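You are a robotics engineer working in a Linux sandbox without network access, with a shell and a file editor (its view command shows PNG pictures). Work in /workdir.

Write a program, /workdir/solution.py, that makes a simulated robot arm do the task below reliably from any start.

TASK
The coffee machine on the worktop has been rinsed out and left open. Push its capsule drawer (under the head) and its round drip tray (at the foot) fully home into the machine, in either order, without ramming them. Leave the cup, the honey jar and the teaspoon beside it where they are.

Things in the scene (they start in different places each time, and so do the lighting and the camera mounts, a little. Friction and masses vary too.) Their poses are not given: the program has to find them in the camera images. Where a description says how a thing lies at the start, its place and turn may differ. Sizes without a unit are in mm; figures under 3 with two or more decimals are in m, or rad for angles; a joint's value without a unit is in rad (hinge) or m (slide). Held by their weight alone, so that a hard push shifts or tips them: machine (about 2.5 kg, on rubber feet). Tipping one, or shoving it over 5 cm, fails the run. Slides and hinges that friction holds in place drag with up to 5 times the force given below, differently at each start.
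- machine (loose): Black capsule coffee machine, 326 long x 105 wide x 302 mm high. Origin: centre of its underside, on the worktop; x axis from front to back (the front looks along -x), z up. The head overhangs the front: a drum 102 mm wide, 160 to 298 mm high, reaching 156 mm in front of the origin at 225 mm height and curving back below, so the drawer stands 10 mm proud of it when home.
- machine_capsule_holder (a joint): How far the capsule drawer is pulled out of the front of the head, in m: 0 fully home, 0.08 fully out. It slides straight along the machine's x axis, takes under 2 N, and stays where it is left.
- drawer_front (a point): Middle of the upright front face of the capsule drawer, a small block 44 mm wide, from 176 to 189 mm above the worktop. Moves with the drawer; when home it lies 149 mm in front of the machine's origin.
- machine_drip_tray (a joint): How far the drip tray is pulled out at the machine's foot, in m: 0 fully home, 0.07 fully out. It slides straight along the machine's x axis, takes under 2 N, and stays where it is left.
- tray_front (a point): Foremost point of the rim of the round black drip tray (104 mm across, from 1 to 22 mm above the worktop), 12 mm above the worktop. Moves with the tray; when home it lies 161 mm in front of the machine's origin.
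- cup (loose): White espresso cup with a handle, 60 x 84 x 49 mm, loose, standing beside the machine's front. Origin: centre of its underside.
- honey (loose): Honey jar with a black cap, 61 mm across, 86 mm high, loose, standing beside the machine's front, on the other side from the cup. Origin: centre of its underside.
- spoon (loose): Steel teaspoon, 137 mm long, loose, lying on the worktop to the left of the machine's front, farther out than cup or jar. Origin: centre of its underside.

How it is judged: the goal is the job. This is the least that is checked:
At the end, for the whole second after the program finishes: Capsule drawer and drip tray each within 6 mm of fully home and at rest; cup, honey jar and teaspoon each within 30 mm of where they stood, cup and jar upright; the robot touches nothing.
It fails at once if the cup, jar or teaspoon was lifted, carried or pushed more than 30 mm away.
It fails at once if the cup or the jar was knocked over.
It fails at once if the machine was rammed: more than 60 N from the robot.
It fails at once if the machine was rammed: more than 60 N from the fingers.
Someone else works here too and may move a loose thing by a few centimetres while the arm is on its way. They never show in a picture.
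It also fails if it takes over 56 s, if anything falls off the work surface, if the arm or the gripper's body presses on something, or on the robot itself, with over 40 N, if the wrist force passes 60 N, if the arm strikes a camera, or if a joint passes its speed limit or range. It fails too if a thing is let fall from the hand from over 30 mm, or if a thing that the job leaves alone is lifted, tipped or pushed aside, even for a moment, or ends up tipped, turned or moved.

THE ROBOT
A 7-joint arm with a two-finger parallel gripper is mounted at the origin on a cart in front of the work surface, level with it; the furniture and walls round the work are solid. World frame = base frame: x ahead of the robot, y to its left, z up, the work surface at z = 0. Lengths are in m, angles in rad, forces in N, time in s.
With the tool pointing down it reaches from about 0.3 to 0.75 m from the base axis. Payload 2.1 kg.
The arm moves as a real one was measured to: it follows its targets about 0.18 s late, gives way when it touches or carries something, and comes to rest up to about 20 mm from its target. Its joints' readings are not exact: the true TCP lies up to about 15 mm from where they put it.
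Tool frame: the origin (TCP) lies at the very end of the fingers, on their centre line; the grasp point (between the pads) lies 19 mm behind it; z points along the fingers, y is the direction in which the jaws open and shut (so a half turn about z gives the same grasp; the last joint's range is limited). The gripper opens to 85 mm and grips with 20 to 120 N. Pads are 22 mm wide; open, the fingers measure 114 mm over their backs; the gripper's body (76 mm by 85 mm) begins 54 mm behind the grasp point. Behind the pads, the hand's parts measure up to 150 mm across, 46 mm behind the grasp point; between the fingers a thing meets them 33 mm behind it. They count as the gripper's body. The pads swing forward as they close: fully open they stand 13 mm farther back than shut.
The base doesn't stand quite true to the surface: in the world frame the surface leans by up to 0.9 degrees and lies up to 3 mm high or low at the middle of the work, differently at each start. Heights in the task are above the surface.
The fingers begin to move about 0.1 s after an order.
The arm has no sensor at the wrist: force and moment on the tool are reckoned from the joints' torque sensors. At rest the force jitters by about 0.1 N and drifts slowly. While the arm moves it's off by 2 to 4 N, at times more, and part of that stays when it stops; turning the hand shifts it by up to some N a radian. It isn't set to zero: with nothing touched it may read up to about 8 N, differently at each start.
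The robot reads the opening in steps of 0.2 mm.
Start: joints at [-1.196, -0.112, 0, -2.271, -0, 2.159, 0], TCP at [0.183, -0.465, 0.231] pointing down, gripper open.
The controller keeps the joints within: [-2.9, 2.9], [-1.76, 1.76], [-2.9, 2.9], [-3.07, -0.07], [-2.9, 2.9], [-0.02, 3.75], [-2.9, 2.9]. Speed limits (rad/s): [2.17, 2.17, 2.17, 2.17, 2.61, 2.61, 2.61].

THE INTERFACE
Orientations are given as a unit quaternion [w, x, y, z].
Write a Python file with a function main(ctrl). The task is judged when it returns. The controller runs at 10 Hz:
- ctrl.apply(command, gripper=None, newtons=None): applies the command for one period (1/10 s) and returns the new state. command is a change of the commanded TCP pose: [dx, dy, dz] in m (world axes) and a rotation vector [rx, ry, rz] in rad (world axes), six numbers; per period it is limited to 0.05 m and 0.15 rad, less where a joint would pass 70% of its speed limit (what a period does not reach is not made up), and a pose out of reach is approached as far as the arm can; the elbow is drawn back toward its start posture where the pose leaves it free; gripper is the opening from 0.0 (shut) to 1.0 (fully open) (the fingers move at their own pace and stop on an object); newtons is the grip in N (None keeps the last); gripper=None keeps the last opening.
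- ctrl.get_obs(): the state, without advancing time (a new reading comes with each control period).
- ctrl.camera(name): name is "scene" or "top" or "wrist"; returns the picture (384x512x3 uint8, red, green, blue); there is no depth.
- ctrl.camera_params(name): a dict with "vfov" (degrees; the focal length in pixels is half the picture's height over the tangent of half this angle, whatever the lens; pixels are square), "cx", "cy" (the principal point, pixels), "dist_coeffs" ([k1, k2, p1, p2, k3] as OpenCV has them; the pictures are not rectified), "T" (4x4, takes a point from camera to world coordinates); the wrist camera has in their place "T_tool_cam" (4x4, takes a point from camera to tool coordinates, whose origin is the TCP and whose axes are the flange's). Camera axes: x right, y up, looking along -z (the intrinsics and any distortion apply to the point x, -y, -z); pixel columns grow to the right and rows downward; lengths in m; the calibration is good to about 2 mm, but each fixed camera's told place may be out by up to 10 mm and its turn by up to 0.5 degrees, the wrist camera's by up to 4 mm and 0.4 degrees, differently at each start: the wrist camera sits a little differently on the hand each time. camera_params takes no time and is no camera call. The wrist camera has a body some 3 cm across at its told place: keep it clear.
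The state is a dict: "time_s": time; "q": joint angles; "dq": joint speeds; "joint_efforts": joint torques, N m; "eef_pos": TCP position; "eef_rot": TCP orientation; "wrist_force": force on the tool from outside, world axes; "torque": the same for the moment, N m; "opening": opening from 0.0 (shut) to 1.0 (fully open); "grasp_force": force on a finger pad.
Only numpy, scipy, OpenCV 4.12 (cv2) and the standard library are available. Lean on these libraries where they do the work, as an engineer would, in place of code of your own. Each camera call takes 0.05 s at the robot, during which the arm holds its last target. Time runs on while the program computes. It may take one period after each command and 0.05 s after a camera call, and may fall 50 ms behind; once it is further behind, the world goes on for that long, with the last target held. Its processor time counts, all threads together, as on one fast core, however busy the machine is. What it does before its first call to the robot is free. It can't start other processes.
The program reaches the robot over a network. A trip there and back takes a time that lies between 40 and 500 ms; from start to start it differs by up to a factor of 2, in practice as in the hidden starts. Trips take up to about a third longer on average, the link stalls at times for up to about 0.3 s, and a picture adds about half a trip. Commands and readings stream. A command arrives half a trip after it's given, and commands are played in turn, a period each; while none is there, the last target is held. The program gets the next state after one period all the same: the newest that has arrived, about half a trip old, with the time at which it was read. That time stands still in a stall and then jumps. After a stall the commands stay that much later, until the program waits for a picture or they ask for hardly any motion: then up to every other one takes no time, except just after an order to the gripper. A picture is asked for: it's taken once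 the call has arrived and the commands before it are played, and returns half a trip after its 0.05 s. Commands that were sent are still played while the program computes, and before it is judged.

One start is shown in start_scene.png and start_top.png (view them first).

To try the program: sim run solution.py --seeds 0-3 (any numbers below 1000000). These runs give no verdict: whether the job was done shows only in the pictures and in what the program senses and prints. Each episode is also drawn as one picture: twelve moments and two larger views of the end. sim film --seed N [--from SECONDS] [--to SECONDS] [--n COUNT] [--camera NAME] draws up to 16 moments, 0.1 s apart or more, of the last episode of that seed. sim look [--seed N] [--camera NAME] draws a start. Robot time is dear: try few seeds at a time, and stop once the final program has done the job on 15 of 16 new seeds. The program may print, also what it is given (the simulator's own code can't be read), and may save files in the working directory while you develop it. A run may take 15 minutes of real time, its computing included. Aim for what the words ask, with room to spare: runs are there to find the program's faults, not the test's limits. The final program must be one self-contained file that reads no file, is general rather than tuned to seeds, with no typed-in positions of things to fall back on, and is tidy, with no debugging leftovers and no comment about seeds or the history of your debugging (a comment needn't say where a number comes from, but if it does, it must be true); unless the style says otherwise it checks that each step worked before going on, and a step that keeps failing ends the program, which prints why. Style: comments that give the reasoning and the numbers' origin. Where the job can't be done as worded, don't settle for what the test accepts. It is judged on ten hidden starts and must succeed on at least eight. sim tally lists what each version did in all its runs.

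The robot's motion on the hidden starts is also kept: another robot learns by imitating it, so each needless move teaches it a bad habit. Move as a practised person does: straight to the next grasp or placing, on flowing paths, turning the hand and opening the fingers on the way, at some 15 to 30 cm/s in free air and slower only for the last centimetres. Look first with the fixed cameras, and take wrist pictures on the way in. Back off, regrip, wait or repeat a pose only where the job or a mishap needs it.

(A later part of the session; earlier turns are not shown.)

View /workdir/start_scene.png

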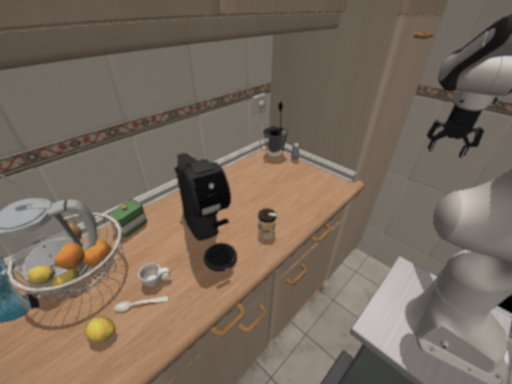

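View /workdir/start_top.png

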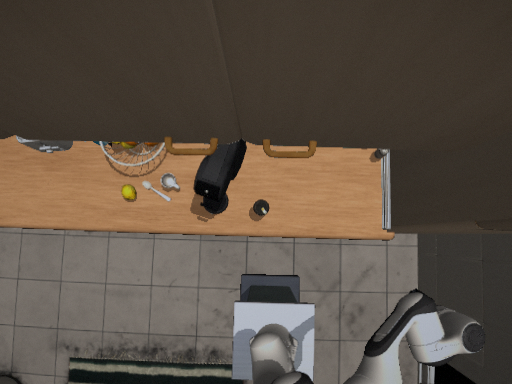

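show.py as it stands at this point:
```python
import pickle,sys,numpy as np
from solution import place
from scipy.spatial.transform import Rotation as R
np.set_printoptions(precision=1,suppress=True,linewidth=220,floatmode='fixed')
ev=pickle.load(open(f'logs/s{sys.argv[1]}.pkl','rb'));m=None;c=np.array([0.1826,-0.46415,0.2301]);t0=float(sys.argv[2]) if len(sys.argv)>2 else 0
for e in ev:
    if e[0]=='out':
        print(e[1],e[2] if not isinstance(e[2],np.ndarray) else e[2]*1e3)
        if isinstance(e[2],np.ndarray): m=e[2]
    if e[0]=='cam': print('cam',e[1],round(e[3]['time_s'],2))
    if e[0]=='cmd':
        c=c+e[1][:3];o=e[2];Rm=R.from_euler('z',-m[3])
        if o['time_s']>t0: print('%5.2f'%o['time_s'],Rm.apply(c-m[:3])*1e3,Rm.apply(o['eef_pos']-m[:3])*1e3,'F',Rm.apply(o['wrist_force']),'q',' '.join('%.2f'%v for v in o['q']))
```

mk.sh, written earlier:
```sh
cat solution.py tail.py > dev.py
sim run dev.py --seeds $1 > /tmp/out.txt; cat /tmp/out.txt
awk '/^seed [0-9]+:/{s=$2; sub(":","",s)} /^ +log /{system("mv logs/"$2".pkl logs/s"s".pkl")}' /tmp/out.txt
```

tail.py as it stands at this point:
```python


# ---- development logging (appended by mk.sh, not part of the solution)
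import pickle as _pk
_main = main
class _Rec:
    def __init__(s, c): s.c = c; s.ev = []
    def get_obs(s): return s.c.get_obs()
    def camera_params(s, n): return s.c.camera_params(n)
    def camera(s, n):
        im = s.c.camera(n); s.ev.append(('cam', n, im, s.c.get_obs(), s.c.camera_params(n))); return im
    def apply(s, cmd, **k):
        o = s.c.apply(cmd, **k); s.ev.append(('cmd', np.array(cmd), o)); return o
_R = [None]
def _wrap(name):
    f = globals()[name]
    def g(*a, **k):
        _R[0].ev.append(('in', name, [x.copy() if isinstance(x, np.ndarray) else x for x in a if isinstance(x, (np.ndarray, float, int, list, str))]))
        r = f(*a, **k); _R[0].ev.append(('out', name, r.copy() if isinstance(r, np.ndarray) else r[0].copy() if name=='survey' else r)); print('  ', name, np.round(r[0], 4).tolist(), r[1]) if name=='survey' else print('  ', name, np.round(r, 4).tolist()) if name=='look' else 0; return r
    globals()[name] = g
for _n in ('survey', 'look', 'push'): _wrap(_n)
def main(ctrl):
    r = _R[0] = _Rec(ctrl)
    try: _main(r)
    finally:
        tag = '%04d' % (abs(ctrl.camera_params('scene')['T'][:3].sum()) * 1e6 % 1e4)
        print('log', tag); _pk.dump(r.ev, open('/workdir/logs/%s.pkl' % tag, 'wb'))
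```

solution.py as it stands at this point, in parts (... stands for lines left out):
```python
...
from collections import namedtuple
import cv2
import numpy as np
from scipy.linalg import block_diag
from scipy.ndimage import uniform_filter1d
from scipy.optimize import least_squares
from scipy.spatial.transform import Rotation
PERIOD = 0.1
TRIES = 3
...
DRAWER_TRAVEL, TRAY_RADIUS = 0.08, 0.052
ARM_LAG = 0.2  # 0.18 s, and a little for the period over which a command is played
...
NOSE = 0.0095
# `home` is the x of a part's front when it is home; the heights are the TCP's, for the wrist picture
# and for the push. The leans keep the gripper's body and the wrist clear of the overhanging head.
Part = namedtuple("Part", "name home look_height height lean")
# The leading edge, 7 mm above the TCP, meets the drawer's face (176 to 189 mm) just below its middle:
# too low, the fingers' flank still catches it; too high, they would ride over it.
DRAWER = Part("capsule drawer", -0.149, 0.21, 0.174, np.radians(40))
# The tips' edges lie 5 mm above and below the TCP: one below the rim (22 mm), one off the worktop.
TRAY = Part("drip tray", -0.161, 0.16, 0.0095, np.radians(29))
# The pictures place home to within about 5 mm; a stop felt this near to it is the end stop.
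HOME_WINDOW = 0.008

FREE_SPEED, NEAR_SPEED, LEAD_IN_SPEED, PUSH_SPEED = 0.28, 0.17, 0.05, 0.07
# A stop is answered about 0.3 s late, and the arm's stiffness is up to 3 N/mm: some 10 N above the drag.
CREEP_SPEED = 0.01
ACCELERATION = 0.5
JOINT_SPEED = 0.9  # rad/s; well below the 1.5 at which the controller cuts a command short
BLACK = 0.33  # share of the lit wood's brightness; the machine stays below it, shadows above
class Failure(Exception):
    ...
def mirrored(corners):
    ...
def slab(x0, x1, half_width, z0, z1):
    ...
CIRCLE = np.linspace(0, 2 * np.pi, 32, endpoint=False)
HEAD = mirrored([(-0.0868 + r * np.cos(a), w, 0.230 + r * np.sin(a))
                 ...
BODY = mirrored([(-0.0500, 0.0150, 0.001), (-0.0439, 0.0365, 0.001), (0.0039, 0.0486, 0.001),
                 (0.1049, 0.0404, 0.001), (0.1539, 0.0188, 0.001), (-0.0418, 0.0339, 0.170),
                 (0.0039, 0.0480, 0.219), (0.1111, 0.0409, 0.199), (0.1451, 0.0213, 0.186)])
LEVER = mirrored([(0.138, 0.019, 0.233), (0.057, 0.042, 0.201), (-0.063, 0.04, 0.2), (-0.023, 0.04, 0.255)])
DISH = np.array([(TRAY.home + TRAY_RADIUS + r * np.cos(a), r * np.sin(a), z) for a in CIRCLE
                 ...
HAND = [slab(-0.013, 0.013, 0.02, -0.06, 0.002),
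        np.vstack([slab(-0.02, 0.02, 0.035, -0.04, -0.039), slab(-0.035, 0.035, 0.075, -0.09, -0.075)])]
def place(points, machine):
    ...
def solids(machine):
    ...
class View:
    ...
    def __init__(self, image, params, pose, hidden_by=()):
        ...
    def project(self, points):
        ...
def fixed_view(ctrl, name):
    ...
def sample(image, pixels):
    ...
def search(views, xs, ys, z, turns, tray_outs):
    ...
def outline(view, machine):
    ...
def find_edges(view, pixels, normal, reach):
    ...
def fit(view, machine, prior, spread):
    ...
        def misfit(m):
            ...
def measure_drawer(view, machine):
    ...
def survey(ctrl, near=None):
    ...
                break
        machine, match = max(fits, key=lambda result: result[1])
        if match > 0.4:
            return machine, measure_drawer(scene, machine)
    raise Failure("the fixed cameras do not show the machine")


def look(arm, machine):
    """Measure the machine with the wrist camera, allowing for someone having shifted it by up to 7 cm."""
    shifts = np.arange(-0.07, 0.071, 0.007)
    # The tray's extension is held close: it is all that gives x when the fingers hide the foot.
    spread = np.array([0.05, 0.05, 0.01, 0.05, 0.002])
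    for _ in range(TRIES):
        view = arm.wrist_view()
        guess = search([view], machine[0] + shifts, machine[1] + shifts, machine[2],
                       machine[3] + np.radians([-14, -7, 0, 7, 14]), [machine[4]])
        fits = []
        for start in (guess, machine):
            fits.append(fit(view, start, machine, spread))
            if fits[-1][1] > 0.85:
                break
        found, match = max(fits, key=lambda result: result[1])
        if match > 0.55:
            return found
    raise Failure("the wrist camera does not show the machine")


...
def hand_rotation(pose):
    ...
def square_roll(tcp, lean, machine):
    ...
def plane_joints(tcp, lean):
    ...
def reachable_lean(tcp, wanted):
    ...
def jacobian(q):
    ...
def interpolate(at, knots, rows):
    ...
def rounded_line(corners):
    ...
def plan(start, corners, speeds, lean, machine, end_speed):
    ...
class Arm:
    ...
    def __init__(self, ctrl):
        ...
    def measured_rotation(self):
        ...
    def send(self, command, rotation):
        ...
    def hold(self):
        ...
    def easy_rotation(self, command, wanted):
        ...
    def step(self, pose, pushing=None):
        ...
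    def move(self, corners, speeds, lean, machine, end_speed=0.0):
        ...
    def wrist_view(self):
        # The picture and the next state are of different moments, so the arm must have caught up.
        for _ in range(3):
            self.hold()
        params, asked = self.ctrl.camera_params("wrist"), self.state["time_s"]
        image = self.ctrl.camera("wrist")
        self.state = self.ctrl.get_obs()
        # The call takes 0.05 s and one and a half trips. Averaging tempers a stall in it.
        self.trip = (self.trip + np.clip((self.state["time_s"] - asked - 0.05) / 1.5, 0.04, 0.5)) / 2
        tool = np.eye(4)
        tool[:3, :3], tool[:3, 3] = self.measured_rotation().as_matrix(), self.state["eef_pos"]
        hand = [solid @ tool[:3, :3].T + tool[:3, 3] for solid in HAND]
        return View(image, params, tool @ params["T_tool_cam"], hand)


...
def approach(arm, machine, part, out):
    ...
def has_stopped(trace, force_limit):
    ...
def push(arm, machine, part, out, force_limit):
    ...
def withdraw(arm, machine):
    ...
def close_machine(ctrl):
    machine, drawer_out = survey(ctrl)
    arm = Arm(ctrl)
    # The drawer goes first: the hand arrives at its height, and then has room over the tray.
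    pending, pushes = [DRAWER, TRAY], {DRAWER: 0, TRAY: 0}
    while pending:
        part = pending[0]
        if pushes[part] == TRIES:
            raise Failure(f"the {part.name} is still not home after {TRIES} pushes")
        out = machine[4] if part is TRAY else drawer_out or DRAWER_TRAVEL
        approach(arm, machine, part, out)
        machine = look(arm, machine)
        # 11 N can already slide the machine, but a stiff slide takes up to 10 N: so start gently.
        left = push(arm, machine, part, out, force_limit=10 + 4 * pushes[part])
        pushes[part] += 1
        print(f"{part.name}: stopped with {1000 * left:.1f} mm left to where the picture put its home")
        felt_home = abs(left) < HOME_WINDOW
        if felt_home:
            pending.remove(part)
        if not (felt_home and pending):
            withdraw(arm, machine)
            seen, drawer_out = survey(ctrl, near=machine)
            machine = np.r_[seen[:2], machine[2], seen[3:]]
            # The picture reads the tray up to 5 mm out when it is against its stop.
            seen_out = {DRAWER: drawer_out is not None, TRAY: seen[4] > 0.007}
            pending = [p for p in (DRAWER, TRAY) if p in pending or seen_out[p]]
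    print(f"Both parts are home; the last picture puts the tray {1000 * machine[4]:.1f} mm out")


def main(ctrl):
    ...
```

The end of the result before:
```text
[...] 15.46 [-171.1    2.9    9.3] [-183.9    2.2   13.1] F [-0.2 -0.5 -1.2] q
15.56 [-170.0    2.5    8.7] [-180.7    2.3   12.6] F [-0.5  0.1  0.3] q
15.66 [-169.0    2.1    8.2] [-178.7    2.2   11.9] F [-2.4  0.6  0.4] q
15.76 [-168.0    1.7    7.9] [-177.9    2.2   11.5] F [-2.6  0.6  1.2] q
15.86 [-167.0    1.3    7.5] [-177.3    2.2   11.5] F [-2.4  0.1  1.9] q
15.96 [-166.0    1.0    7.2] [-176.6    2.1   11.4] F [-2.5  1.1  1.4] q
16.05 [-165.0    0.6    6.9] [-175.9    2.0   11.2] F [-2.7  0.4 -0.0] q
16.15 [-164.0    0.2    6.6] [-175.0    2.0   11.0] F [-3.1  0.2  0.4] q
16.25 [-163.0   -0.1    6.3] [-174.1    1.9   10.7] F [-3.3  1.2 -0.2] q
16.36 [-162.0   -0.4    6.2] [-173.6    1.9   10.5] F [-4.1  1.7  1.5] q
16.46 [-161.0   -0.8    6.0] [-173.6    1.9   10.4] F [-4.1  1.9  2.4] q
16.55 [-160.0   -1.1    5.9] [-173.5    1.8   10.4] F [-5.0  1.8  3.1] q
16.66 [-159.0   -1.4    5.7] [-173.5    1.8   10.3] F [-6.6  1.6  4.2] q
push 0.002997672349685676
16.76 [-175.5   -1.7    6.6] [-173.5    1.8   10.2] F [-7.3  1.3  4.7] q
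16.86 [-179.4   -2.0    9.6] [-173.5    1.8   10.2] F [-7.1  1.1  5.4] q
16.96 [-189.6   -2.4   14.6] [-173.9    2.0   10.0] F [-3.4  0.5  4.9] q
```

```bash
cd /workdir; cat > tip.py <<'E'
from solution import *
import pickle,glob
np.set_printoptions(precision=1,suppress=True,linewidth=200)
crops=[];rows=[]
for s in [0,4,5,6,8,100,101,102,103,104,105,106,107,108,115]:
    ev=pickle.load(open(f'logs/s{s}.pkl','rb'));c=[e for e in ev if e[0]=='cam' and e[1]=='wrist'];P=[round(e[2]*1e3,1) for e in ev if e[:2]==('out','push')]
    out=[]
    for e in c[:2]:
        g=e[2][215:260,240:295].astype(np.float32)[...,2];crops.append(cv2.resize((255*(e[2][215:260,240:295,::-1]/255)**.5).astype(np.uint8),None,fx=5,fy=5,interpolation=0))
        # pads: light, neutral; two 9 px stripes
        im=e[2][215:260,240:295].astype(np.float32);T=np.zeros((16,25),np.float32);T[6:,1:9]=1;T[6:,15:23]=1
        r=cv2.matchTemplate(g,T,cv2.TM_CCOEFF_NORMED);y,x=np.unravel_index(r.argmax(),r.shape);out.append((int(y+221),int(x+252),round(float(r.max()),2)))
    print(s,out,P)
p=c[0][4];v=View(c[0][2],p,p['T_tool_cam']);print(v.project(np.array([[-.011,0,0],[-.011,.0075,0],[-.011,0,-.002]])))
cv2.imwrite('pics/w.png',np.vstack([np.hstack(crops[i:i+6]) for i in range(0,30,6)]))
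E
python3 tip.py
```

View /workdir/pics/w.png

```text
0 [(233, 269, 0.85), (231, 254, 0.56)] [np.float64(1.4), np.float64(0.3)]
4 [(226, 265, 0.54), (250, 269, 0.47)] [np.float64(0.8), np.float64(-0.1)]
5 [(248, 271, 0.47), (248, 271, 0.47)] [np.float64(0.1), np.float64(-1.9)]
6 [(246, 271, 0.44), (246, 271, 0.44)] [np.float64(-0.6), np.float64(-0.3)]
8 [(245, 265, 0.43), (246, 265, 0.43)] [np.float64(-9.0), np.float64(0.4), np.float64(-0.3)]
100 [(233, 266, 0.88), (233, 266, 0.88)] [np.float64(1.6), np.float64(-0.0)]
101 [(232, 253, 0.53), (232, 253, 0.54)] [np.float64(4.7), np.float64(-1.3)]
102 [(239, 267, 0.45), (224, 265, 0.48)] [np.float64(-0.1), np.float64(-0.1)]
103 [(231, 270, 0.86), (231, 270, 0.86)] [np.float64(2.0), np.float64(-1.1)]
104 [(247, 266, 0.44), (247, 266, 0.44)] [np.float64(0.4), np.float64(-1.1)]
105 [(242, 275, 0.44), (242, 275, 0.44)] [np.float64(0.6), np.float64(-1.3)]
106 [(229, 268, 0.86), (223, 254, 0.59)] [np.float64(-1.0), np.float64(-4.5)]
107 [(228, 269, 0.84), (242, 270, 0.46)] [np.float64(0.7), np.float64(-0.6)]
108 [(246, 267, 0.46), (246, 267, 0.46)] [np.float64(7.1), np.float64(3.0)]
115 [(223, 252, 0.55), (248, 268, 0.47)] [np.float64(0.8), np.float64(5.1), np.float64(3.0)]
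[[265.6 225.4]
 [252.6 225.4]
 [265.7 227. ]]
```

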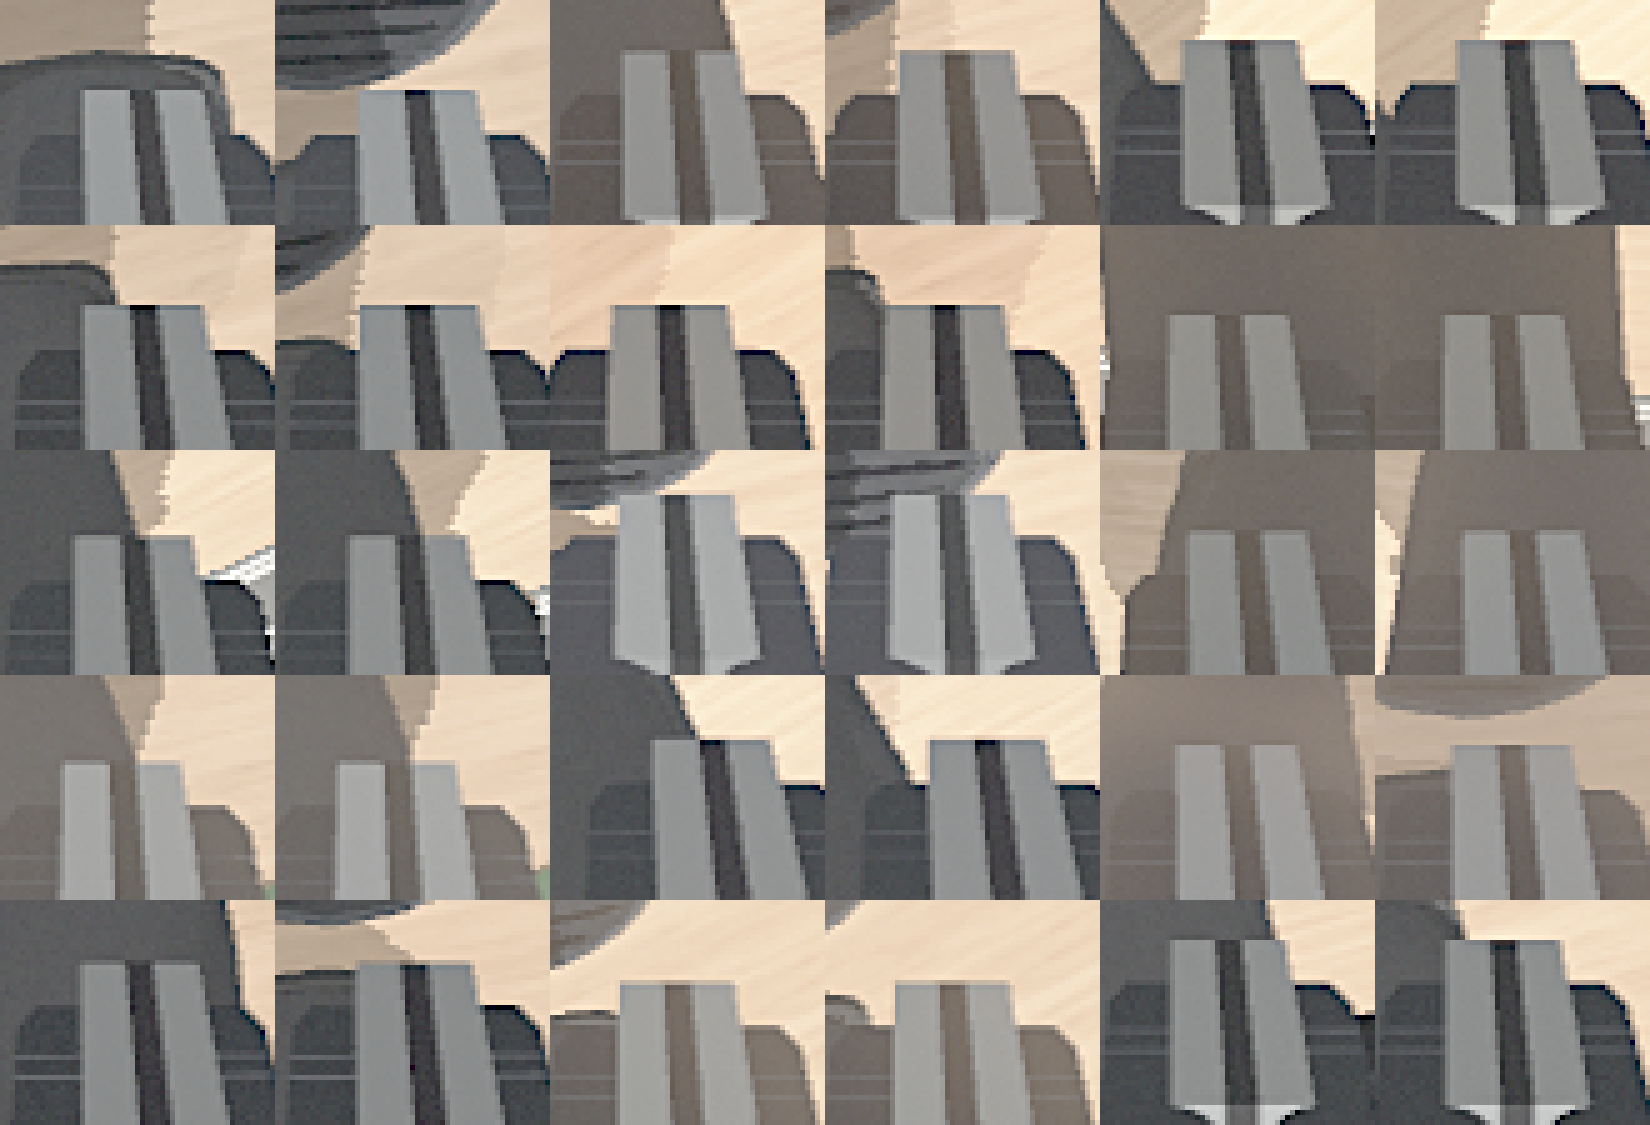

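```bash
cd /workdir; cp solution.py v3.py; python3 - <<'E'
s=open('solution.py').read()
s=s.replace('''def look(arm, machine):''','''def wrist_mount(image, params):
    """The wrist camera's place on the hand, shifted so that the fingertips appear where they are seen.

    The told place is out by up to 4 mm, mostly felt as height, and the tray leaves little room for that.
    """
    mount = np.array(params["T_tool_cam"], float)
    told = View(image, params, mount)
    tip = np.array([-0.011, 0, 0])  # the end of the pads' side that faces the camera
    column, row = told.project(tip)
    top, left = round(row) - 10, round(column) - 20
    patch = image[top:top + 30, left:left + 41].astype(float)
    # The pads are two even grey stripes, their middles 6 pixels from the dark slit between them.
    across = patch[-6:].mean(axis=(0, 2))
    slit = 6 + np.argmax(np.minimum(across[:-12], across[12:]) - across[6:-6])
    stripes = patch[:, np.clip(slit + np.array([-8, -6, 4, 6]), 0, 40)]
    other = (abs(stripes - stripes[-6:].mean(axis=0)).max(axis=2) > 15).sum(axis=1) >= 2
    if other[:-8].any():
        seen_row = top + np.flatnonzero(other[:-8])[-1] + 0.5
        depth = (tip - told.origin) @ told.axes[:, 2]
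        mount[:3, 3] -= told.axes[:, 1] * (seen_row - row) * depth / told.focal
    return mount


def look(arm, machine):''')
s=s.replace('tool @ params["T_tool_cam"], hand','tool @ wrist_mount(image, params), hand')
open('solution.py','w').write(s)
E
cat > tip2.py <<'E'
from solution import *
import pickle
np.set_printoptions(precision=1,suppress=True,linewidth=200)
for s in [0,4,5,6,8,100,101,102,103,104,105,106,107,108,115]:
    ev=pickle.load(open(f'logs/s{s}.pkl','rb'));c=[e for e in ev if e[0]=='cam' and e[1]=='wrist'];o=[]
    for e in c:
        M=wrist_mount(e[2],e[4]);o.append(View(e[2],e[4],M).project(np.array([-.011,0,0]))[1])
    M=[e[2] for e in ev if e[0]=='out' and e[1] in('survey','look')];d=[]
    for k in(0,1):
        e=c[k];tool=np.eye(4);tool[:3,:3]=Rotation.from_quat(np.roll(e[3]['eef_rot'],-1)).as_matrix();tool[:3,3]=e[3]['eef_pos']
        R=(tool@wrist_mount(e[2],e[4])-tool@e[4]['T_tool_cam'])[:3,3];m=[x[2] for x in ev if x[:2]==('out','look')][0];d.append(Rotation.from_euler('z',-m[3]).apply(R)*1e3)
    P=np.array([e[2]*1e3 for e in ev if e[:2]==('out','push')])[[-2,-1] if s==8 else [0,-1]]
    print(s,np.array(o),d[1],P,P+[d[0][0],d[1][0]])
E
python3 tip2.py
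```

```text
0 [232.5 233.5] [-3.7  0.1 -2.8] [1.4 0.3] [-1.7 -3.4]
4 [225.5 225.5] [-0.1  0.  -0.1] [ 0.8 -0.1] [ 0.7 -0.1]
5 [223.5 223.5] [ 0.7 -0.4  0.7] [ 0.1 -1.9] [ 0.8 -1.2]
6 [231.5 231.5] [-2.7  0.5 -2.2] [-0.6 -0.3] [-3.3 -3.1]
8 [231.5 231.5 230.5] [-2.6  0.5 -2.3] [ 0.4 -0.3] [-2.2 -2.9]
100 [232.5 232.5] [-2.2  0.2 -3.5] [ 1.6 -0. ] [-0.6 -2.2]
101 [232.5 231.5] [-2.   0.8 -2.8] [ 4.7 -1.3] [ 2.3 -3.3]
102 [224.5 224.5] [ 0.4 -0.   0.3] [-0.1 -0.1] [0.3 0.3]
103 [231.5 231.5] [-2.  -0.5 -2.8] [ 2.  -1.1] [-0.4 -3.1]
104 [232.5 232.5] [-2.5  0.8 -3.1] [ 0.4 -1.1] [-2.3 -3.6]
105 [228.5 228.5] [-1.1  0.6 -1.3] [ 0.6 -1.3] [-0.5 -2.4]
106 [228.5 228.5] [-1.4 -0.  -1.2] [-1.  -4.5] [-2.3 -5.9]
107 [227.5 228.5] [-1.3  0.  -1.2] [ 0.7 -0.6] [-0.1 -2. ]
108 [231.5 231.5] [-2.7  0.8 -2.2] [7.1 3. ] [4.3 0.3]
115 [222.5 223.5 222.5] [ 0.7 -0.2  0.8] [0.8 3. ] [1.8 3.7]
```

```bash
cd /workdir; python3 - <<'E'
s=open('tail0.py').read()
s=s.replace("    try: _main(r)\n","""    try:
        _main(r)
        m=[e[2] for e in r.ev if e[:2]==('out','look')][-1];ax=np.array([np.cos(m[3]),np.sin(m[3]),0])
        for k in range(5): o=ctrl.apply(np.r_[ax*.006+[0,0,-.004],0,0,0])
        for k in range(4): o=ctrl.apply(np.array([0,0,-.0012,0,0,0]))
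        F=[];Z=[]
        for k in range(40):
            o=ctrl.apply(np.array([0,0,-.0012,0,0,0]))
            F.append(o['wrist_force'][2]);Z.append(1e3*(o['eef_pos'][2]-m[2]))
            if F[-1]-np.median(F)>4: break
        print('touch TCP z',np.round(Z[-8:],1),np.round(F[-8:],1),(o['eef_pos']-m[:3])@ax)
        for k in range(3): ctrl.apply(np.array([0,0,.01,0,0,0]))
""")
open('tail.py','w').write(s)
E
sh mk.sh 115,102,101 | grep -v drawn; cp tail0.py tail.py
```

```text
seed 115: ran (15.48 s, 0.17 s of it while the program computed)
  peaks (forces smoothed over 0.04 s; joint_speed as a share of its limit): {'wrist_N': 11.57, 'joint_speed': 0.36}
  printed:
       survey [0.7002, 0.1409, -0.0005, -0.0744, 0.0535] 0.048000000000000015
       look [0.7026, 0.1529, 0.0032, -0.0733, 0.0506]
    capsule drawer: stopped with 2.0 mm left to where the picture put its home
       look [0.7005, 0.1548, 0.0022, -0.0715, 0.0503]
    drip tray: stopped with 3.2 mm left to where the picture put its home
       survey [0.7008, 0.1406, -0.0004, -0.0749, 0.0058] None
    Both parts are home; the last picture puts the tray 5.8 mm out
    touch TCP z [9.5 8.6 8.6 8.5 8.4 8.3 8.2] [-1.2  2.7  3.   3.6  5.5  7.   7.8] -0.19855306640482365
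    log 4429
seed 102: ran (15.77 s, 0.18 s of it while the program computed)
  peaks (forces smoothed over 0.04 s; joint_speed as a share of its limit): {'wrist_N': 9.82, 'joint_speed': 0.41}
  printed:
       survey [0.6247, -0.021, -0.0004, -0.2151, 0.0304] 0.038000000000000006
       look [0.6408, -0.0322, 0.0014, -0.2024, 0.0305]
    capsule drawer: stopped with -1.2 mm left to where the picture put its home
       look [0.6407, -0.0324, 0.0013, -0.2085, 0.0306]
    drip tray: stopped with 0.3 mm left to where the picture put its home
       survey [0.625, -0.0211, -0.0003, -0.2163, -0.0017] None
    Both parts are home; the last picture puts the tray -1.7 mm out
    touch TCP z [13.3 11.9 10.8  9.8  8.7  7.5  6.4  5.7] [-0.8  1.  -0.4 -0.  -0.   0.7 -0.   5.3] -0.19161809447715095
    log 1310
seed 101: ran (15.36 s, 0.16 s of it while the program computed)
  peaks (forces smoothed over 0.04 s; joint_speed as a share of its limit): {'wrist_N': 17.68, 'joint_speed': 0.31}
  printed:
       survey [0.7552, -0.0301, -0.0002, -0.3562, 0.0405] 0.04600000000000001
       look [0.7577, -0.0346, 0.0106, -0.3324, 0.0382]
    capsule drawer: stopped with 2.2 mm left to where the picture put its home
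       look [0.7567, -0.0352, 0.0097, -0.3334, 0.0382]
    drip tray: stopped with -2.0 mm left to where the picture put its home
       survey [0.7566, -0.0311, -0.0002, -0.3522, 0.0021] None
    Both parts are home; the last picture puts the tray 2.1 mm out
    touch TCP z [6.2 4.9 4.1 3.2 2.1 0.8 0.4] [-2.8 -3.4 -2.7 -2.7 -2.1 -1.6  1.5] -0.19096699345227877
    log 8261
3 run
```

```bash
cd /workdir; python3 - <<'E'
s=open('solution.py').read()
def rep(a,b):
    global s
    assert a in s,a
    s=s.replace(a,b)
rep('''# The tips' edges lie 5 mm above and below the TCP: one below the rim (22 mm), one off the worktop.
TRAY = Part("drip tray", -0.161, 0.16, 0.0095, np.radians(29))''','''# The tips' edges lie 5 mm above and below the TCP, and its height is known to about 4 mm. Too high,
# the tips' end face still catches the tray's rim (22 mm); too low, they would snag on the worktop.
TRAY = Part("drip tray", -0.161, 0.16, 0.0125, np.radians(29))''')
rep("# The pictures place home to within about 5 mm; a stop felt this near to it is the end stop.","# The pictures place home to within about 6 mm; a stop felt this near to it is the end stop.")
rep('''    arm = Arm(ctrl)
    # The drawer''','''    arm, first_reading, misreading = Arm(ctrl), machine[4], None
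    # The drawer''')
rep('''        machine = look(arm, machine)
''','''        machine = look(arm, machine)
        if misreading is None:
            # The scene camera misreads the tray by up to 5 mm, but by much the same all through a run.
            misreading = first_reading - machine[4]
''')
rep('''            machine = np.r_[seen[:2], machine[2], seen[3:]]
            # The picture reads the tray up to 5 mm out when it is against its stop.
            seen_out = {DRAWER: drawer_out is not None, TRAY: seen[4] > 0.007}
''','''            machine = np.r_[seen[:2], machine[2], seen[3], seen[4] - misreading]
            seen_out = {DRAWER: drawer_out is not None, TRAY: machine[4] > 0.0045}
''')
open('solution.py','w').write(s)
E
md5sum solution.py; sh mk.sh 115,101 | grep -v drawn;  python3 show.py 101 0 | cut -c1-72 | grep -B16 -A3 '^push' | tail -20
```

```text
a2a33d48d5d6564a03ebcccc614edba6  solution.py
seed 115: ran (13.71 s, 0.06 s of it while the program computed)
  peaks (forces smoothed over 0.04 s; joint_speed as a share of its limit): {'wrist_N': 10.72, 'joint_speed': 0.36}
  printed:
       survey [0.7002, 0.1409, -0.0005, -0.0744, 0.0535] 0.048000000000000015
       look [0.7026, 0.1529, 0.0032, -0.0733, 0.0506]
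    capsule drawer: stopped with 2.0 mm left to where the picture put its home
       look [0.7005, 0.1549, 0.0021, -0.0706, 0.0503]
    drip tray: stopped with 0.3 mm left to where the picture put its home
       survey [0.7011, 0.1404, -0.0005, -0.0739, 0.0031] None
    Both parts are home; the last picture puts the tray 0.3 mm out
    log 4429
seed 101: ran (13.44 s, 0.15 s of it while the program computed)
  peaks (forces smoothed over 0.04 s; joint_speed as a share of its limit): {'wrist_N': 17.91, 'joint_speed': 0.31}
  printed:
       survey [0.7552, -0.0301, -0.0002, -0.3562, 0.0405] 0.04600000000000001
       look [0.7577, -0.0346, 0.0106, -0.3324, 0.0382]
    capsule drawer: stopped with 2.3 mm left to where the picture put its home
       look [0.757, -0.0353, 0.01, -0.3319, 0.0382]
    drip tray: stopped with -3.0 mm left to where the picture put its home
       survey [0.7564, -0.031, -0.0002, -0.3521, 0.0031] None
    Both parts are home; the last picture puts the tray 0.8 mm out
    log 8261
2 run
 9.74 [-165.0    2.1   10.0] [-183.5    1.9   14.8] F [-1.6 -5.6  1.4] q
 9.83 [-164.0    1.8    9.6] [-180.5    1.7   14.9] F [-1.5 -6.6  1.1] q
 9.94 [-163.0    1.6    9.2] [-177.7    1.6   14.9] F [-0.4 -6.4  2.3] q
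10.03 [-162.0    1.3    8.8] [-176.0    1.6   14.9] F [-0.2 -6.1  1.5] q
10.13 [-161.0    1.0    8.4] [-174.7    1.5   14.9] F [-0.6 -5.8  2.0] q
10.24 [-160.0    0.8    8.0] [-173.4    1.5   14.9] F [-0.3 -5.3  2.1] q
10.33 [-159.0    0.5    7.5] [-172.4    1.4   14.9] F [-0.7 -4.9  2.2] q
10.44 [-158.0    0.3    7.1] [-171.2    1.3   14.9] F [-0.8 -6.5  2.9] q
10.53 [-157.0    0.0    6.7] [-170.1    1.3   14.9] F [-1.3 -5.5  2.5] q
10.64 [-156.0   -0.2    6.3] [-168.9    1.2   14.8] F [-1.3 -4.8  1.4] q
10.74 [-155.0   -0.4    5.9] [-167.7    1.2   14.8] F [-1.9 -5.7  2.3] q
10.84 [-154.0   -0.6    5.5] [-167.6    1.3   14.6] F [-1.9 -5.6  3.1] q
10.93 [-153.0   -0.8    5.1] [-167.6    1.3   14.6] F [-2.5 -5.6  3.6] q
11.04 [-152.0   -1.0    4.8] [-167.6    1.2   14.5] F [-3.1 -5.4  3.3] q
11.14 [-151.0   -1.2    4.5] [-167.5    1.2   14.3] F [-2.9 -5.8  3.2] q
11.24 [-150.0   -1.4    4.2] [-167.5    1.2   13.9] F [-5.1 -5.7  3.0] q
push -0.0029673549851502723
11.33 [-169.6   -1.6    5.0] [-167.5    1.1   13.4] F [-5.4 -5.4  4.4] q
11.43 [-172.8   -1.8    8.0] [-167.7    1.2   12.6] F [-4.8 -5.5  4.2] q
11.54 [-183.0   -2.1   13.3] [-168.6    1.3   12.0] F [ 1.7 -6.8  1.8] q
```

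```bash
cd /workdir; cat > sheet.py <<'E'
import cv2,glob,numpy as np,sys
ims=[]
for s in range(int(sys.argv[1]),int(sys.argv[1])+8):
    f=sorted(glob.glob(f'pics/film_*_{s}.png'))[-1];i=cv2.imread(f)
    a=[cv2.resize(x,(360,306),interpolation=cv2.INTER_CUBIC) for x in(i[60:196,60:220],i[510:646,960:1120],i[810:1006,780:1010])]
    r=(255*(np.hstack(a)/255)**.7).astype(np.uint8);cv2.putText(r,str(s),(5,25),0,1,(0,0,255),2);ims.append(r)
cv2.imwrite(f'pics/sheet{sys.argv[1]}.png',np.vstack([np.hstack(ims[i:i+2]) for i in range(0,8,2)]))
E
sim run solution.py --seeds 200-207 | grep -v -e drawn -e printed: | sed 's/(forces.*limit)//'; python3 sheet.py 200
```

View /workdir/pics/sheet200.png

```text
seed 200: ran (12.95 s, 0.05 s of it while the program computed)
  peaks : {'wrist_N': 13.43, 'joint_speed': 0.37}
    capsule drawer: stopped with 2.4 mm left to where the picture put its home
    drip tray: stopped with -2.1 mm left to where the picture put its home
    Both parts are home; the last picture puts the tray -2.3 mm out
seed 201: ran (13.19 s, 0.22 s of it while the program computed)
  peaks : {'wrist_N': 17.1, 'joint_speed': 0.3}
    capsule drawer: stopped with 1.7 mm left to where the picture put its home
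    drip tray: stopped with -1.9 mm left to where the picture put its home
    Both parts are home; the last picture puts the tray -0.9 mm out
seed 202: ran (13.32 s)
  peaks : {'wrist_N': 13.45, 'joint_speed': 0.37}
    capsule drawer: stopped with 0.0 mm left to where the picture put its home
    drip tray: stopped with -2.2 mm left to where the picture put its home
    Both parts are home; the last picture puts the tray -2.7 mm out
seed 203: ran (12.86 s, 0.12 s of it while the program computed)
  peaks : {'wrist_N': 12.39, 'joint_speed': 0.38}
    capsule drawer: stopped with 5.0 mm left to where the picture put its home
    drip tray: stopped with 1.8 mm left to where the picture put its home
    Both parts are home; the last picture puts the tray -0.4 mm out
seed 204: ran (13.51 s, 0.07 s of it while the program computed)
  peaks : {'wrist_N': 14.34, 'joint_speed': 0.36}
    capsule drawer: stopped with 0.8 mm left to where the picture put its home
    drip tray: stopped with -1.1 mm left to where the picture put its home
    Both parts are home; the last picture puts the tray -3.0 mm out
seed 205: ran (13.59 s, 0.19 s of it while the program computed)
  peaks : {'wrist_N': 12.52, 'joint_speed': 0.38}
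    capsule drawer: stopped with -1.9 mm left to where the picture put its home
    drip tray: stopped with -5.0 mm left to where the picture put its home
    Both parts are home; the last picture puts the tray -0.9 mm out
seed 206: ran (13.12 s)
  peaks : {'wrist_N': 10.47, 'joint_speed': 0.34}
    capsule drawer: stopped with 1.2 mm left to where the picture put its home
    drip tray: stopped with -3.5 mm left to where the picture put its home
    Both parts are home; the last picture puts the tray -0.3 mm out
seed 207: ran (13.67 s, 0.11 s of it while the program computed)
  peaks : {'wrist_N': 10.87, 'joint_speed': 0.37}
    capsule drawer: stopped with -1.9 mm left to where the picture put its home
    drip tray: stopped with -3.6 mm left to where the picture put its home
    Both parts are home; the last picture puts the tray -0.7 mm out
8 run
```

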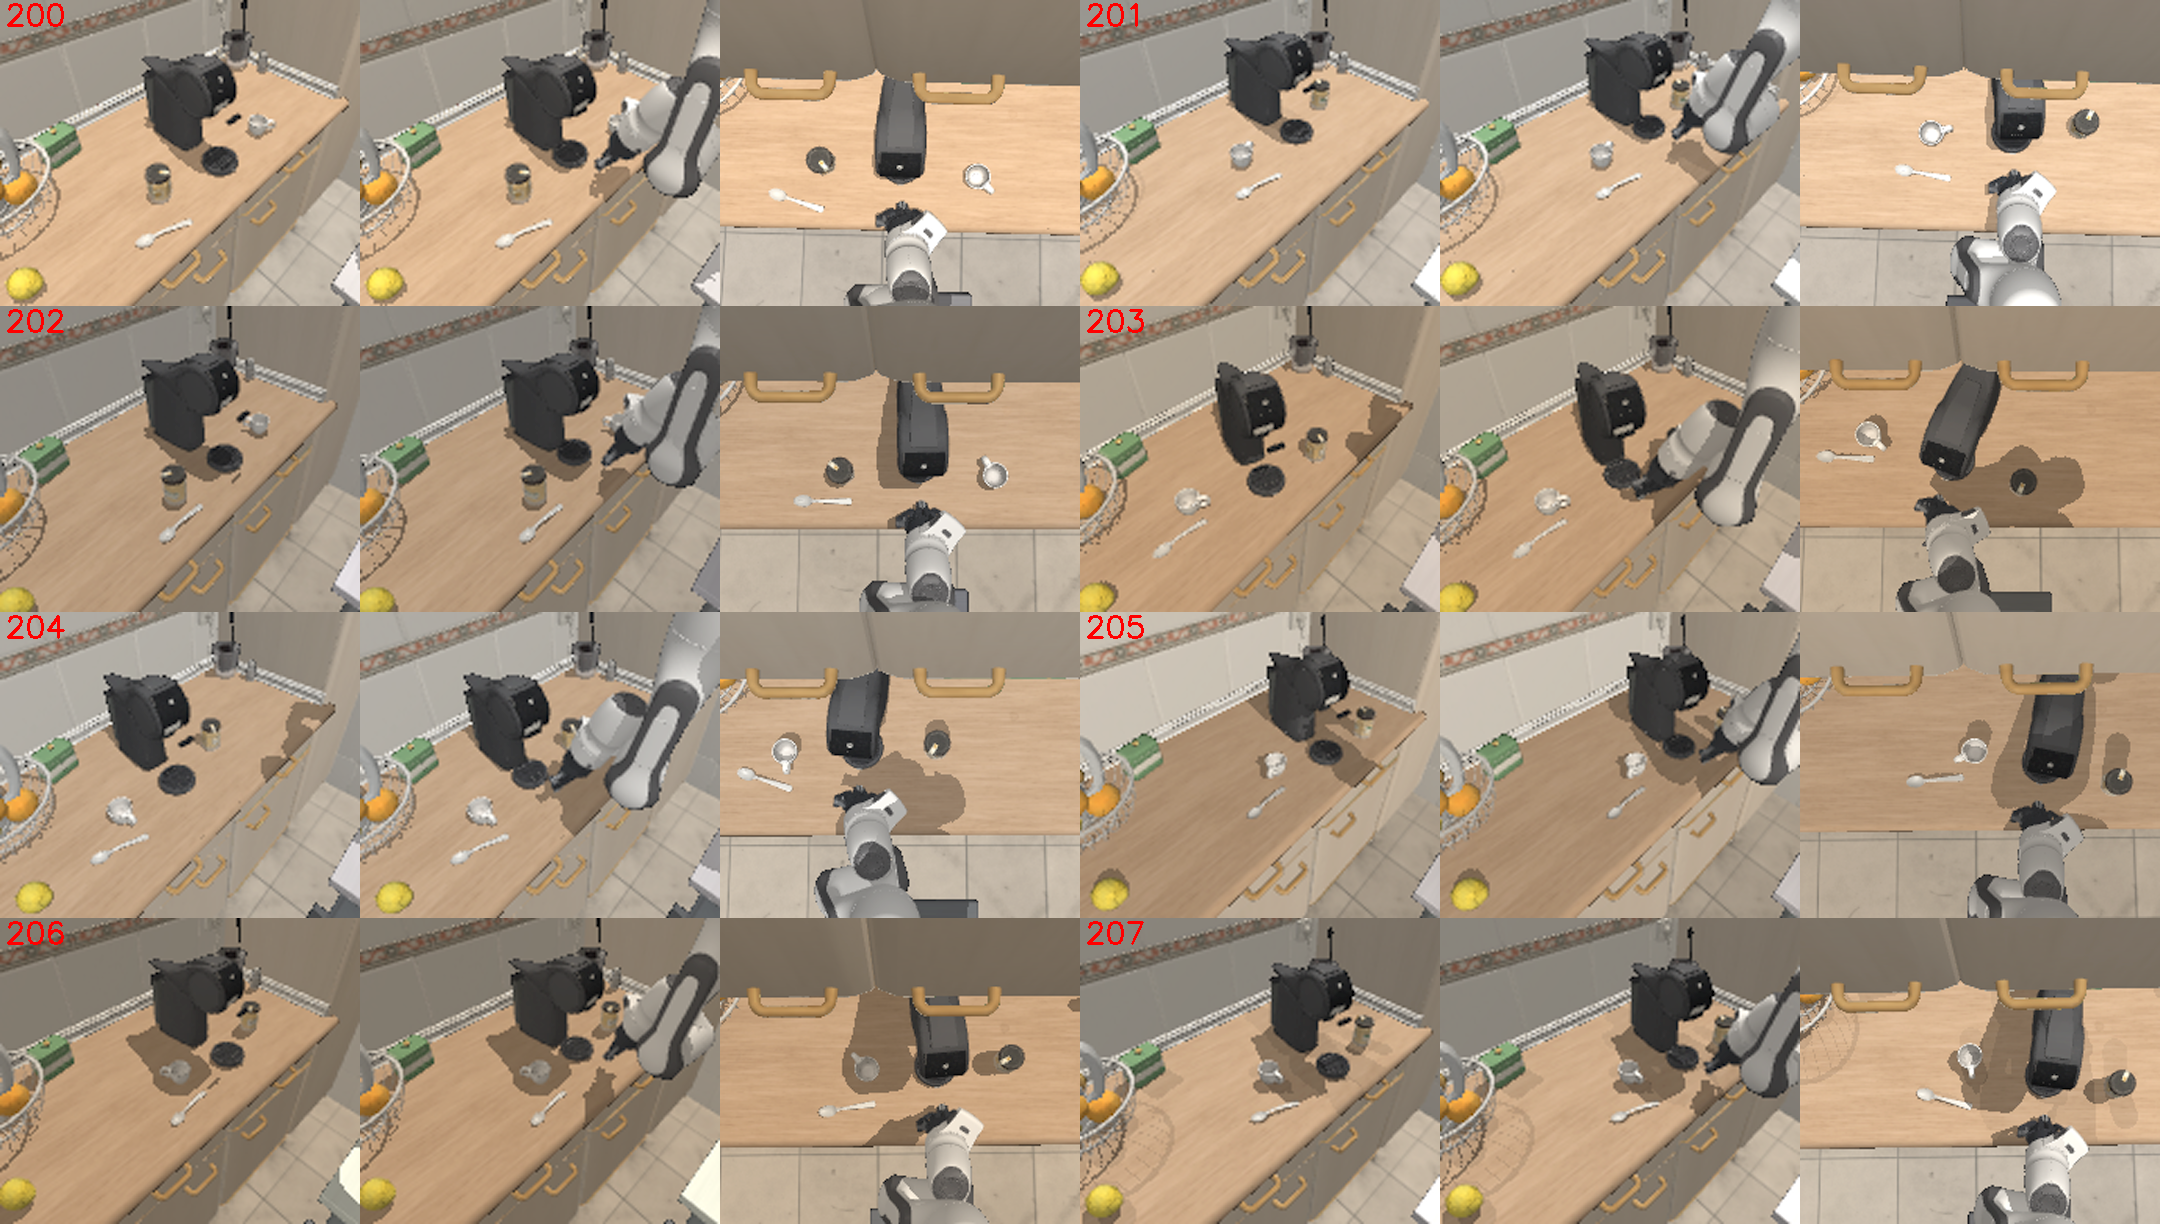

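```bash
cd /workdir; sim run solution.py --seeds 208-215 | grep -v -e drawn -e printed: | sed 's/(forces.*limit)//'; python3 sheet.py 208; md5sum solution.py; sim tally | tail -25; grep -n -i -e seed -e debug -e 'open(' -e 'print(' solution.py
```

View /workdir/pics/sheet208.png

```text
seed 208: ran (13.87 s, 0.2 s of it while the program computed)
  peaks : {'wrist_N': 14.54, 'joint_speed': 0.38}
    capsule drawer: stopped with -3.9 mm left to where the picture put its home
    drip tray: stopped with -5.0 mm left to where the picture put its home
    Both parts are home; the last picture puts the tray -0.8 mm out
seed 209: ran (14.12 s, 0.21 s of it while the program computed)
  peaks : {'wrist_N': 13.04, 'joint_speed': 0.36}
    capsule drawer: stopped with -3.4 mm left to where the picture put its home
    drip tray: stopped with -3.6 mm left to where the picture put its home
    Both parts are home; the last picture puts the tray -7.3 mm out
seed 210: ran (14.64 s, 0.06 s of it while the program computed)
  peaks : {'wrist_N': 12.36, 'joint_speed': 0.4}
    capsule drawer: stopped with -0.8 mm left to where the picture put its home
    drip tray: stopped with -2.1 mm left to where the picture put its home
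    Both parts are home; the last picture puts the tray 1.1 mm out
seed 211: ran (14.18 s, 0.07 s of it while the program computed)
  peaks : {'wrist_N': 13.26, 'joint_speed': 0.42}
    capsule drawer: stopped with -1.1 mm left to where the picture put its home
    drip tray: stopped with -2.8 mm left to where the picture put its home
    Both parts are home; the last picture puts the tray 0.1 mm out
seed 212: ran (12.6 s, 0.05 s of it while the program computed)
  peaks : {'wrist_N': 9.68, 'joint_speed': 0.37}
    capsule drawer: stopped with 1.9 mm left to where the picture put its home
    drip tray: stopped with -3.6 mm left to where the picture put its home
    Both parts are home; the last picture puts the tray 1.6 mm out
seed 213: ran (14.2 s)
  peaks : {'wrist_N': 16.46, 'joint_speed': 0.36}
    capsule drawer: stopped with 0.2 mm left to where the picture put its home
    drip tray: stopped with -4.0 mm left to where the picture put its home
    Both parts are home; the last picture puts the tray -4.5 mm out
seed 214: ran (13.4 s)
  peaks : {'wrist_N': 12.53, 'joint_speed': 0.34}
    capsule drawer: stopped with 1.0 mm left to where the picture put its home
    drip tray: stopped with -2.4 mm left to where the picture put its home
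    Both parts are home; the last picture puts the tray -0.6 mm out
seed 215: ran (12.73 s)
  peaks : {'wrist_N': 13.75, 'joint_speed': 0.37}
    capsule drawer: stopped with -0.5 mm left to where the picture put its home
    drip tray: stopped with -2.4 mm left to where the picture put its home
    Both parts are home; the last picture puts the tray -3.3 mm out
8 run
a2a33d48d5d6564a03ebcccc614edba6  solution.py
versions 1-2: 12 runs
version 3, ex1.py: 2 runs, on seeds 1,3; peak wrist force 1 N, highest fall 0 mm, largest shift of a thing to be left alone 0 mm
version 4, dev.py: 1 runs, on seeds 0; peak wrist force 17 N, highest fall 0 mm, largest shift of a thing to be left alone 0 mm
version 5, dev.py: 4 runs, on seeds 0-3; peak wrist force 15 N, highest fall 0 mm, largest shift of a thing to be left alone 0 mm
version 6, dev.py: 4 runs, on seeds 0,4-6; peak wrist force 15 N, highest fall 0 mm, largest shift of a thing to be left alone 0 mm
version 7, dev.py: 1 runs, on seeds 7; peak wrist force 18 N, highest fall 0 mm, largest shift of a thing to be left alone 0 mm
version 8, dev.py: 1 runs, on seeds 8; peak wrist force 8 N, highest fall 0 mm, largest shift of a thing to be left alone 0 mm
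version 9, dev.py: 8 runs, on seeds 100-107; peak wrist force 19 N, highest fall 0 mm, largest shift of a thing to be left alone 0 mm
version 10, solution.py: 8 runs, on seeds 108-115; peak wrist force 19 N, highest fall 0 mm, largest shift of a thing to be left alone 0 mm
version 11, dev.py: 2 runs, on seeds 108,115; peak wrist force 14 N, highest fall 0 mm, largest shift of a thing to be left alone 0 mm
version 12, dev.py: 3 runs, on seeds 101-102,115; peak wrist force 18 N, highest fall 0 mm, largest shift of a thing to be left alone 0 mm
version 13, dev.py: 2 runs, on seeds 101,115; peak wrist force 18 N, highest fall 0 mm, largest shift of a thing to be left alone 0 mm
version 14, solution.py as it stands: 16 runs, on seeds 200-215; peak wrist force 17 N, highest fall 0 mm, largest shift of a thing to be left alone 0 mm
562:        print(f"{part.name}: stopped with {1000 * left:.1f} mm left to where the picture put its home")
572:    print(f"Both parts are home; the last picture puts the tray {1000 * machine[4]:.1f} mm out")
579:        print("Stopped:", reason)
```

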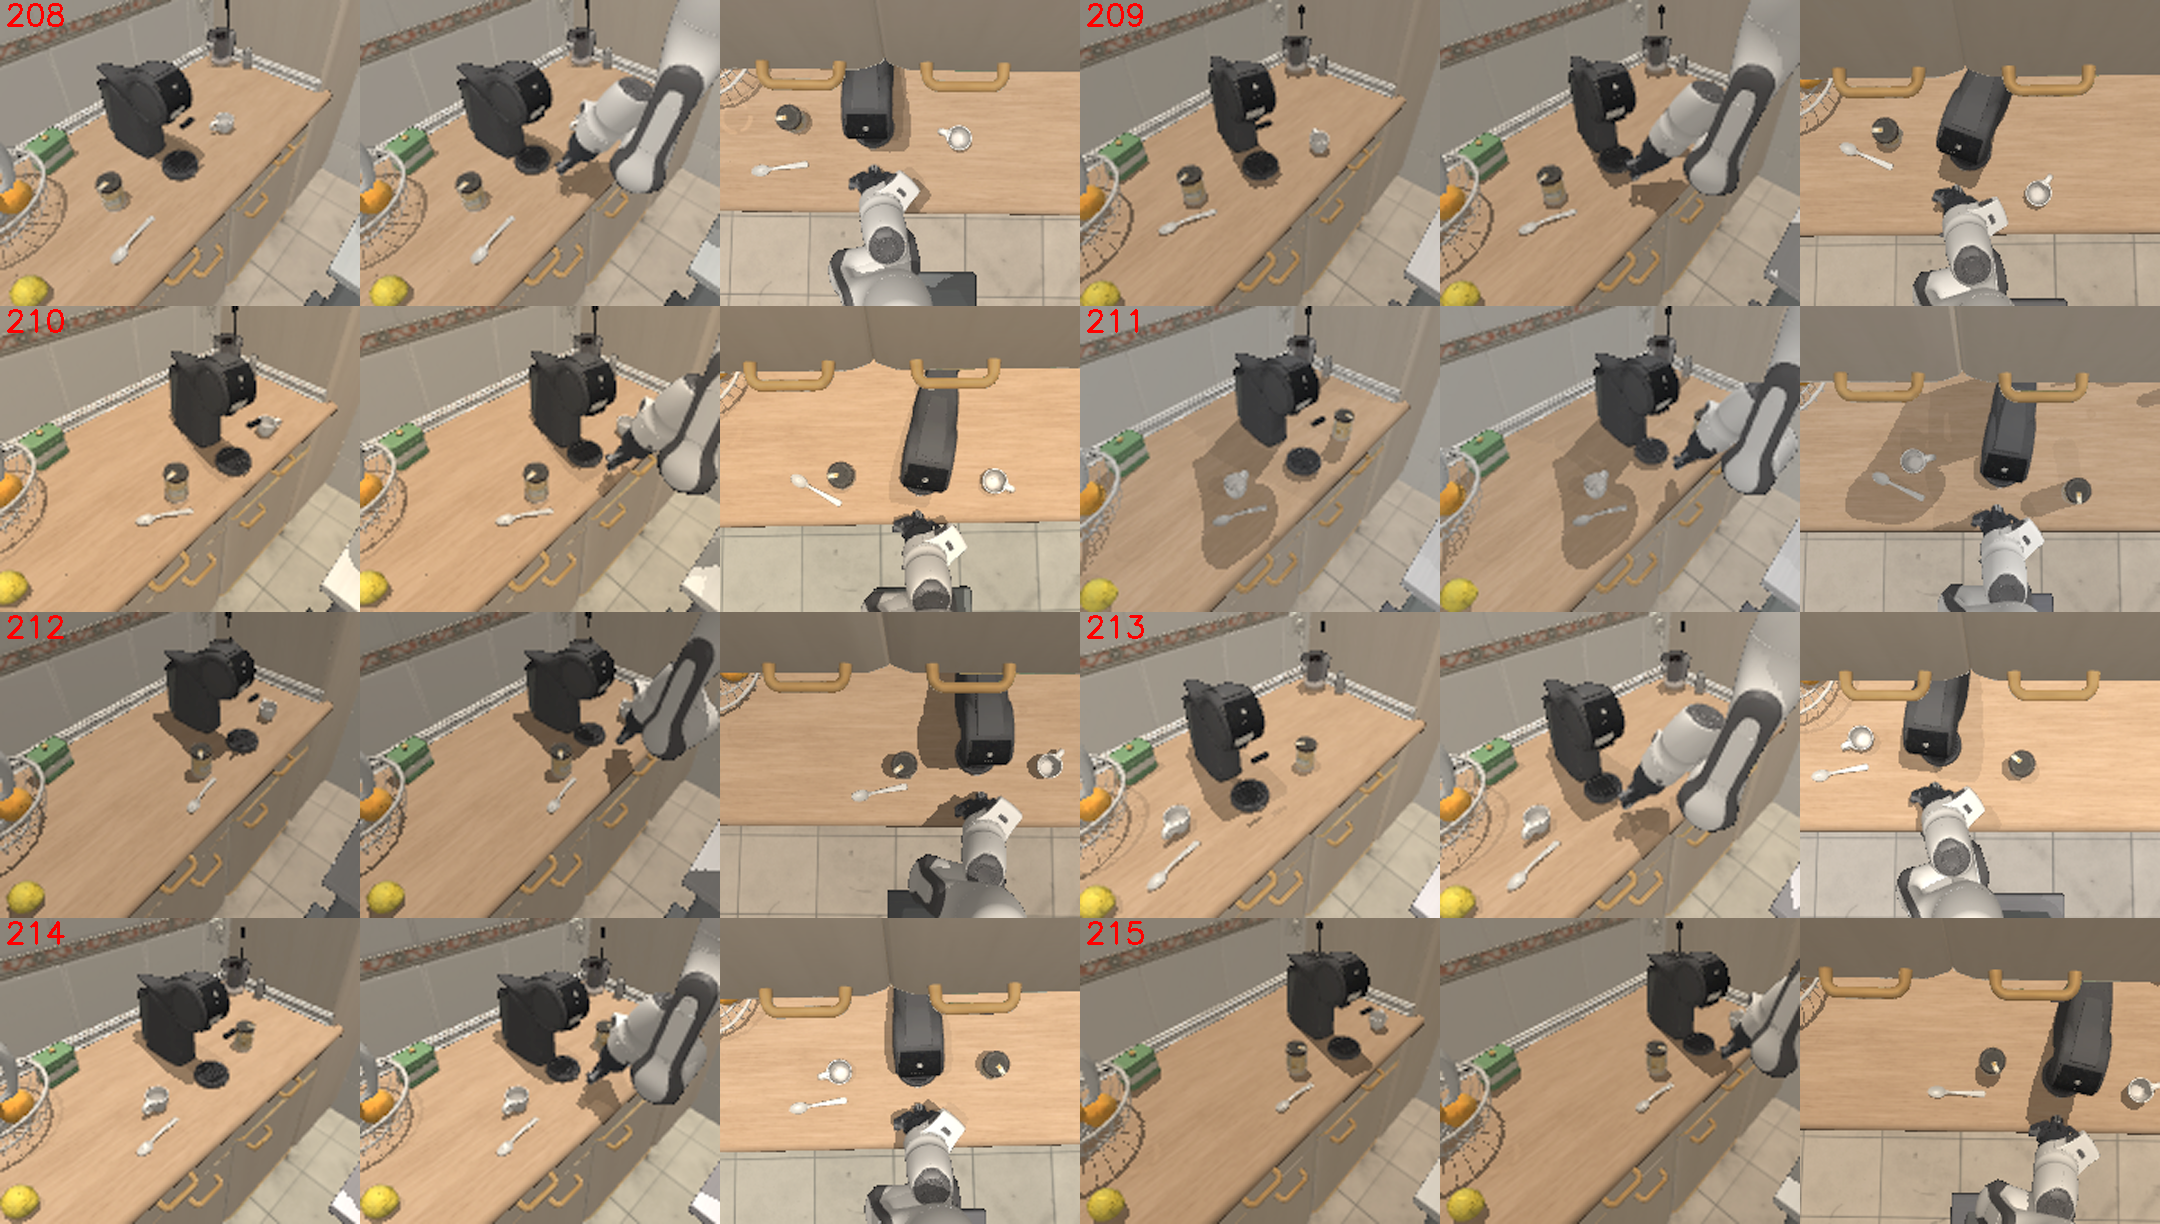

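```bash
cd /workdir; cp solution.py /tmp/tested.py; sed -i 's|# The scene camera misreads the tray by up to 5 mm, but by much the same all through a run.|# The scene camera misreads the tray by some millimetres; much of that stays the same through a run.|' solution.py; diff /tmp/tested.py solution.py; python3 -c "
import ast;print(ast.dump(ast.parse(open('solution.py').read()))==ast.dump(ast.parse(open('/tmp/tested.py').read())))"; mkdir -p dev; mv $(ls *.py *.sh | grep -v '^solution.py$') data logs dev/; rm -rf __pycache__; ls
```

```text
557c557
<             # The scene camera misreads the tray by up to 5 mm, but by much the same all through a run.
---
>             # The scene camera misreads the tray by some millimetres; much of that stays the same through a run.
True
dev
pics
solution.py
start_scene.png
start_top.png
```

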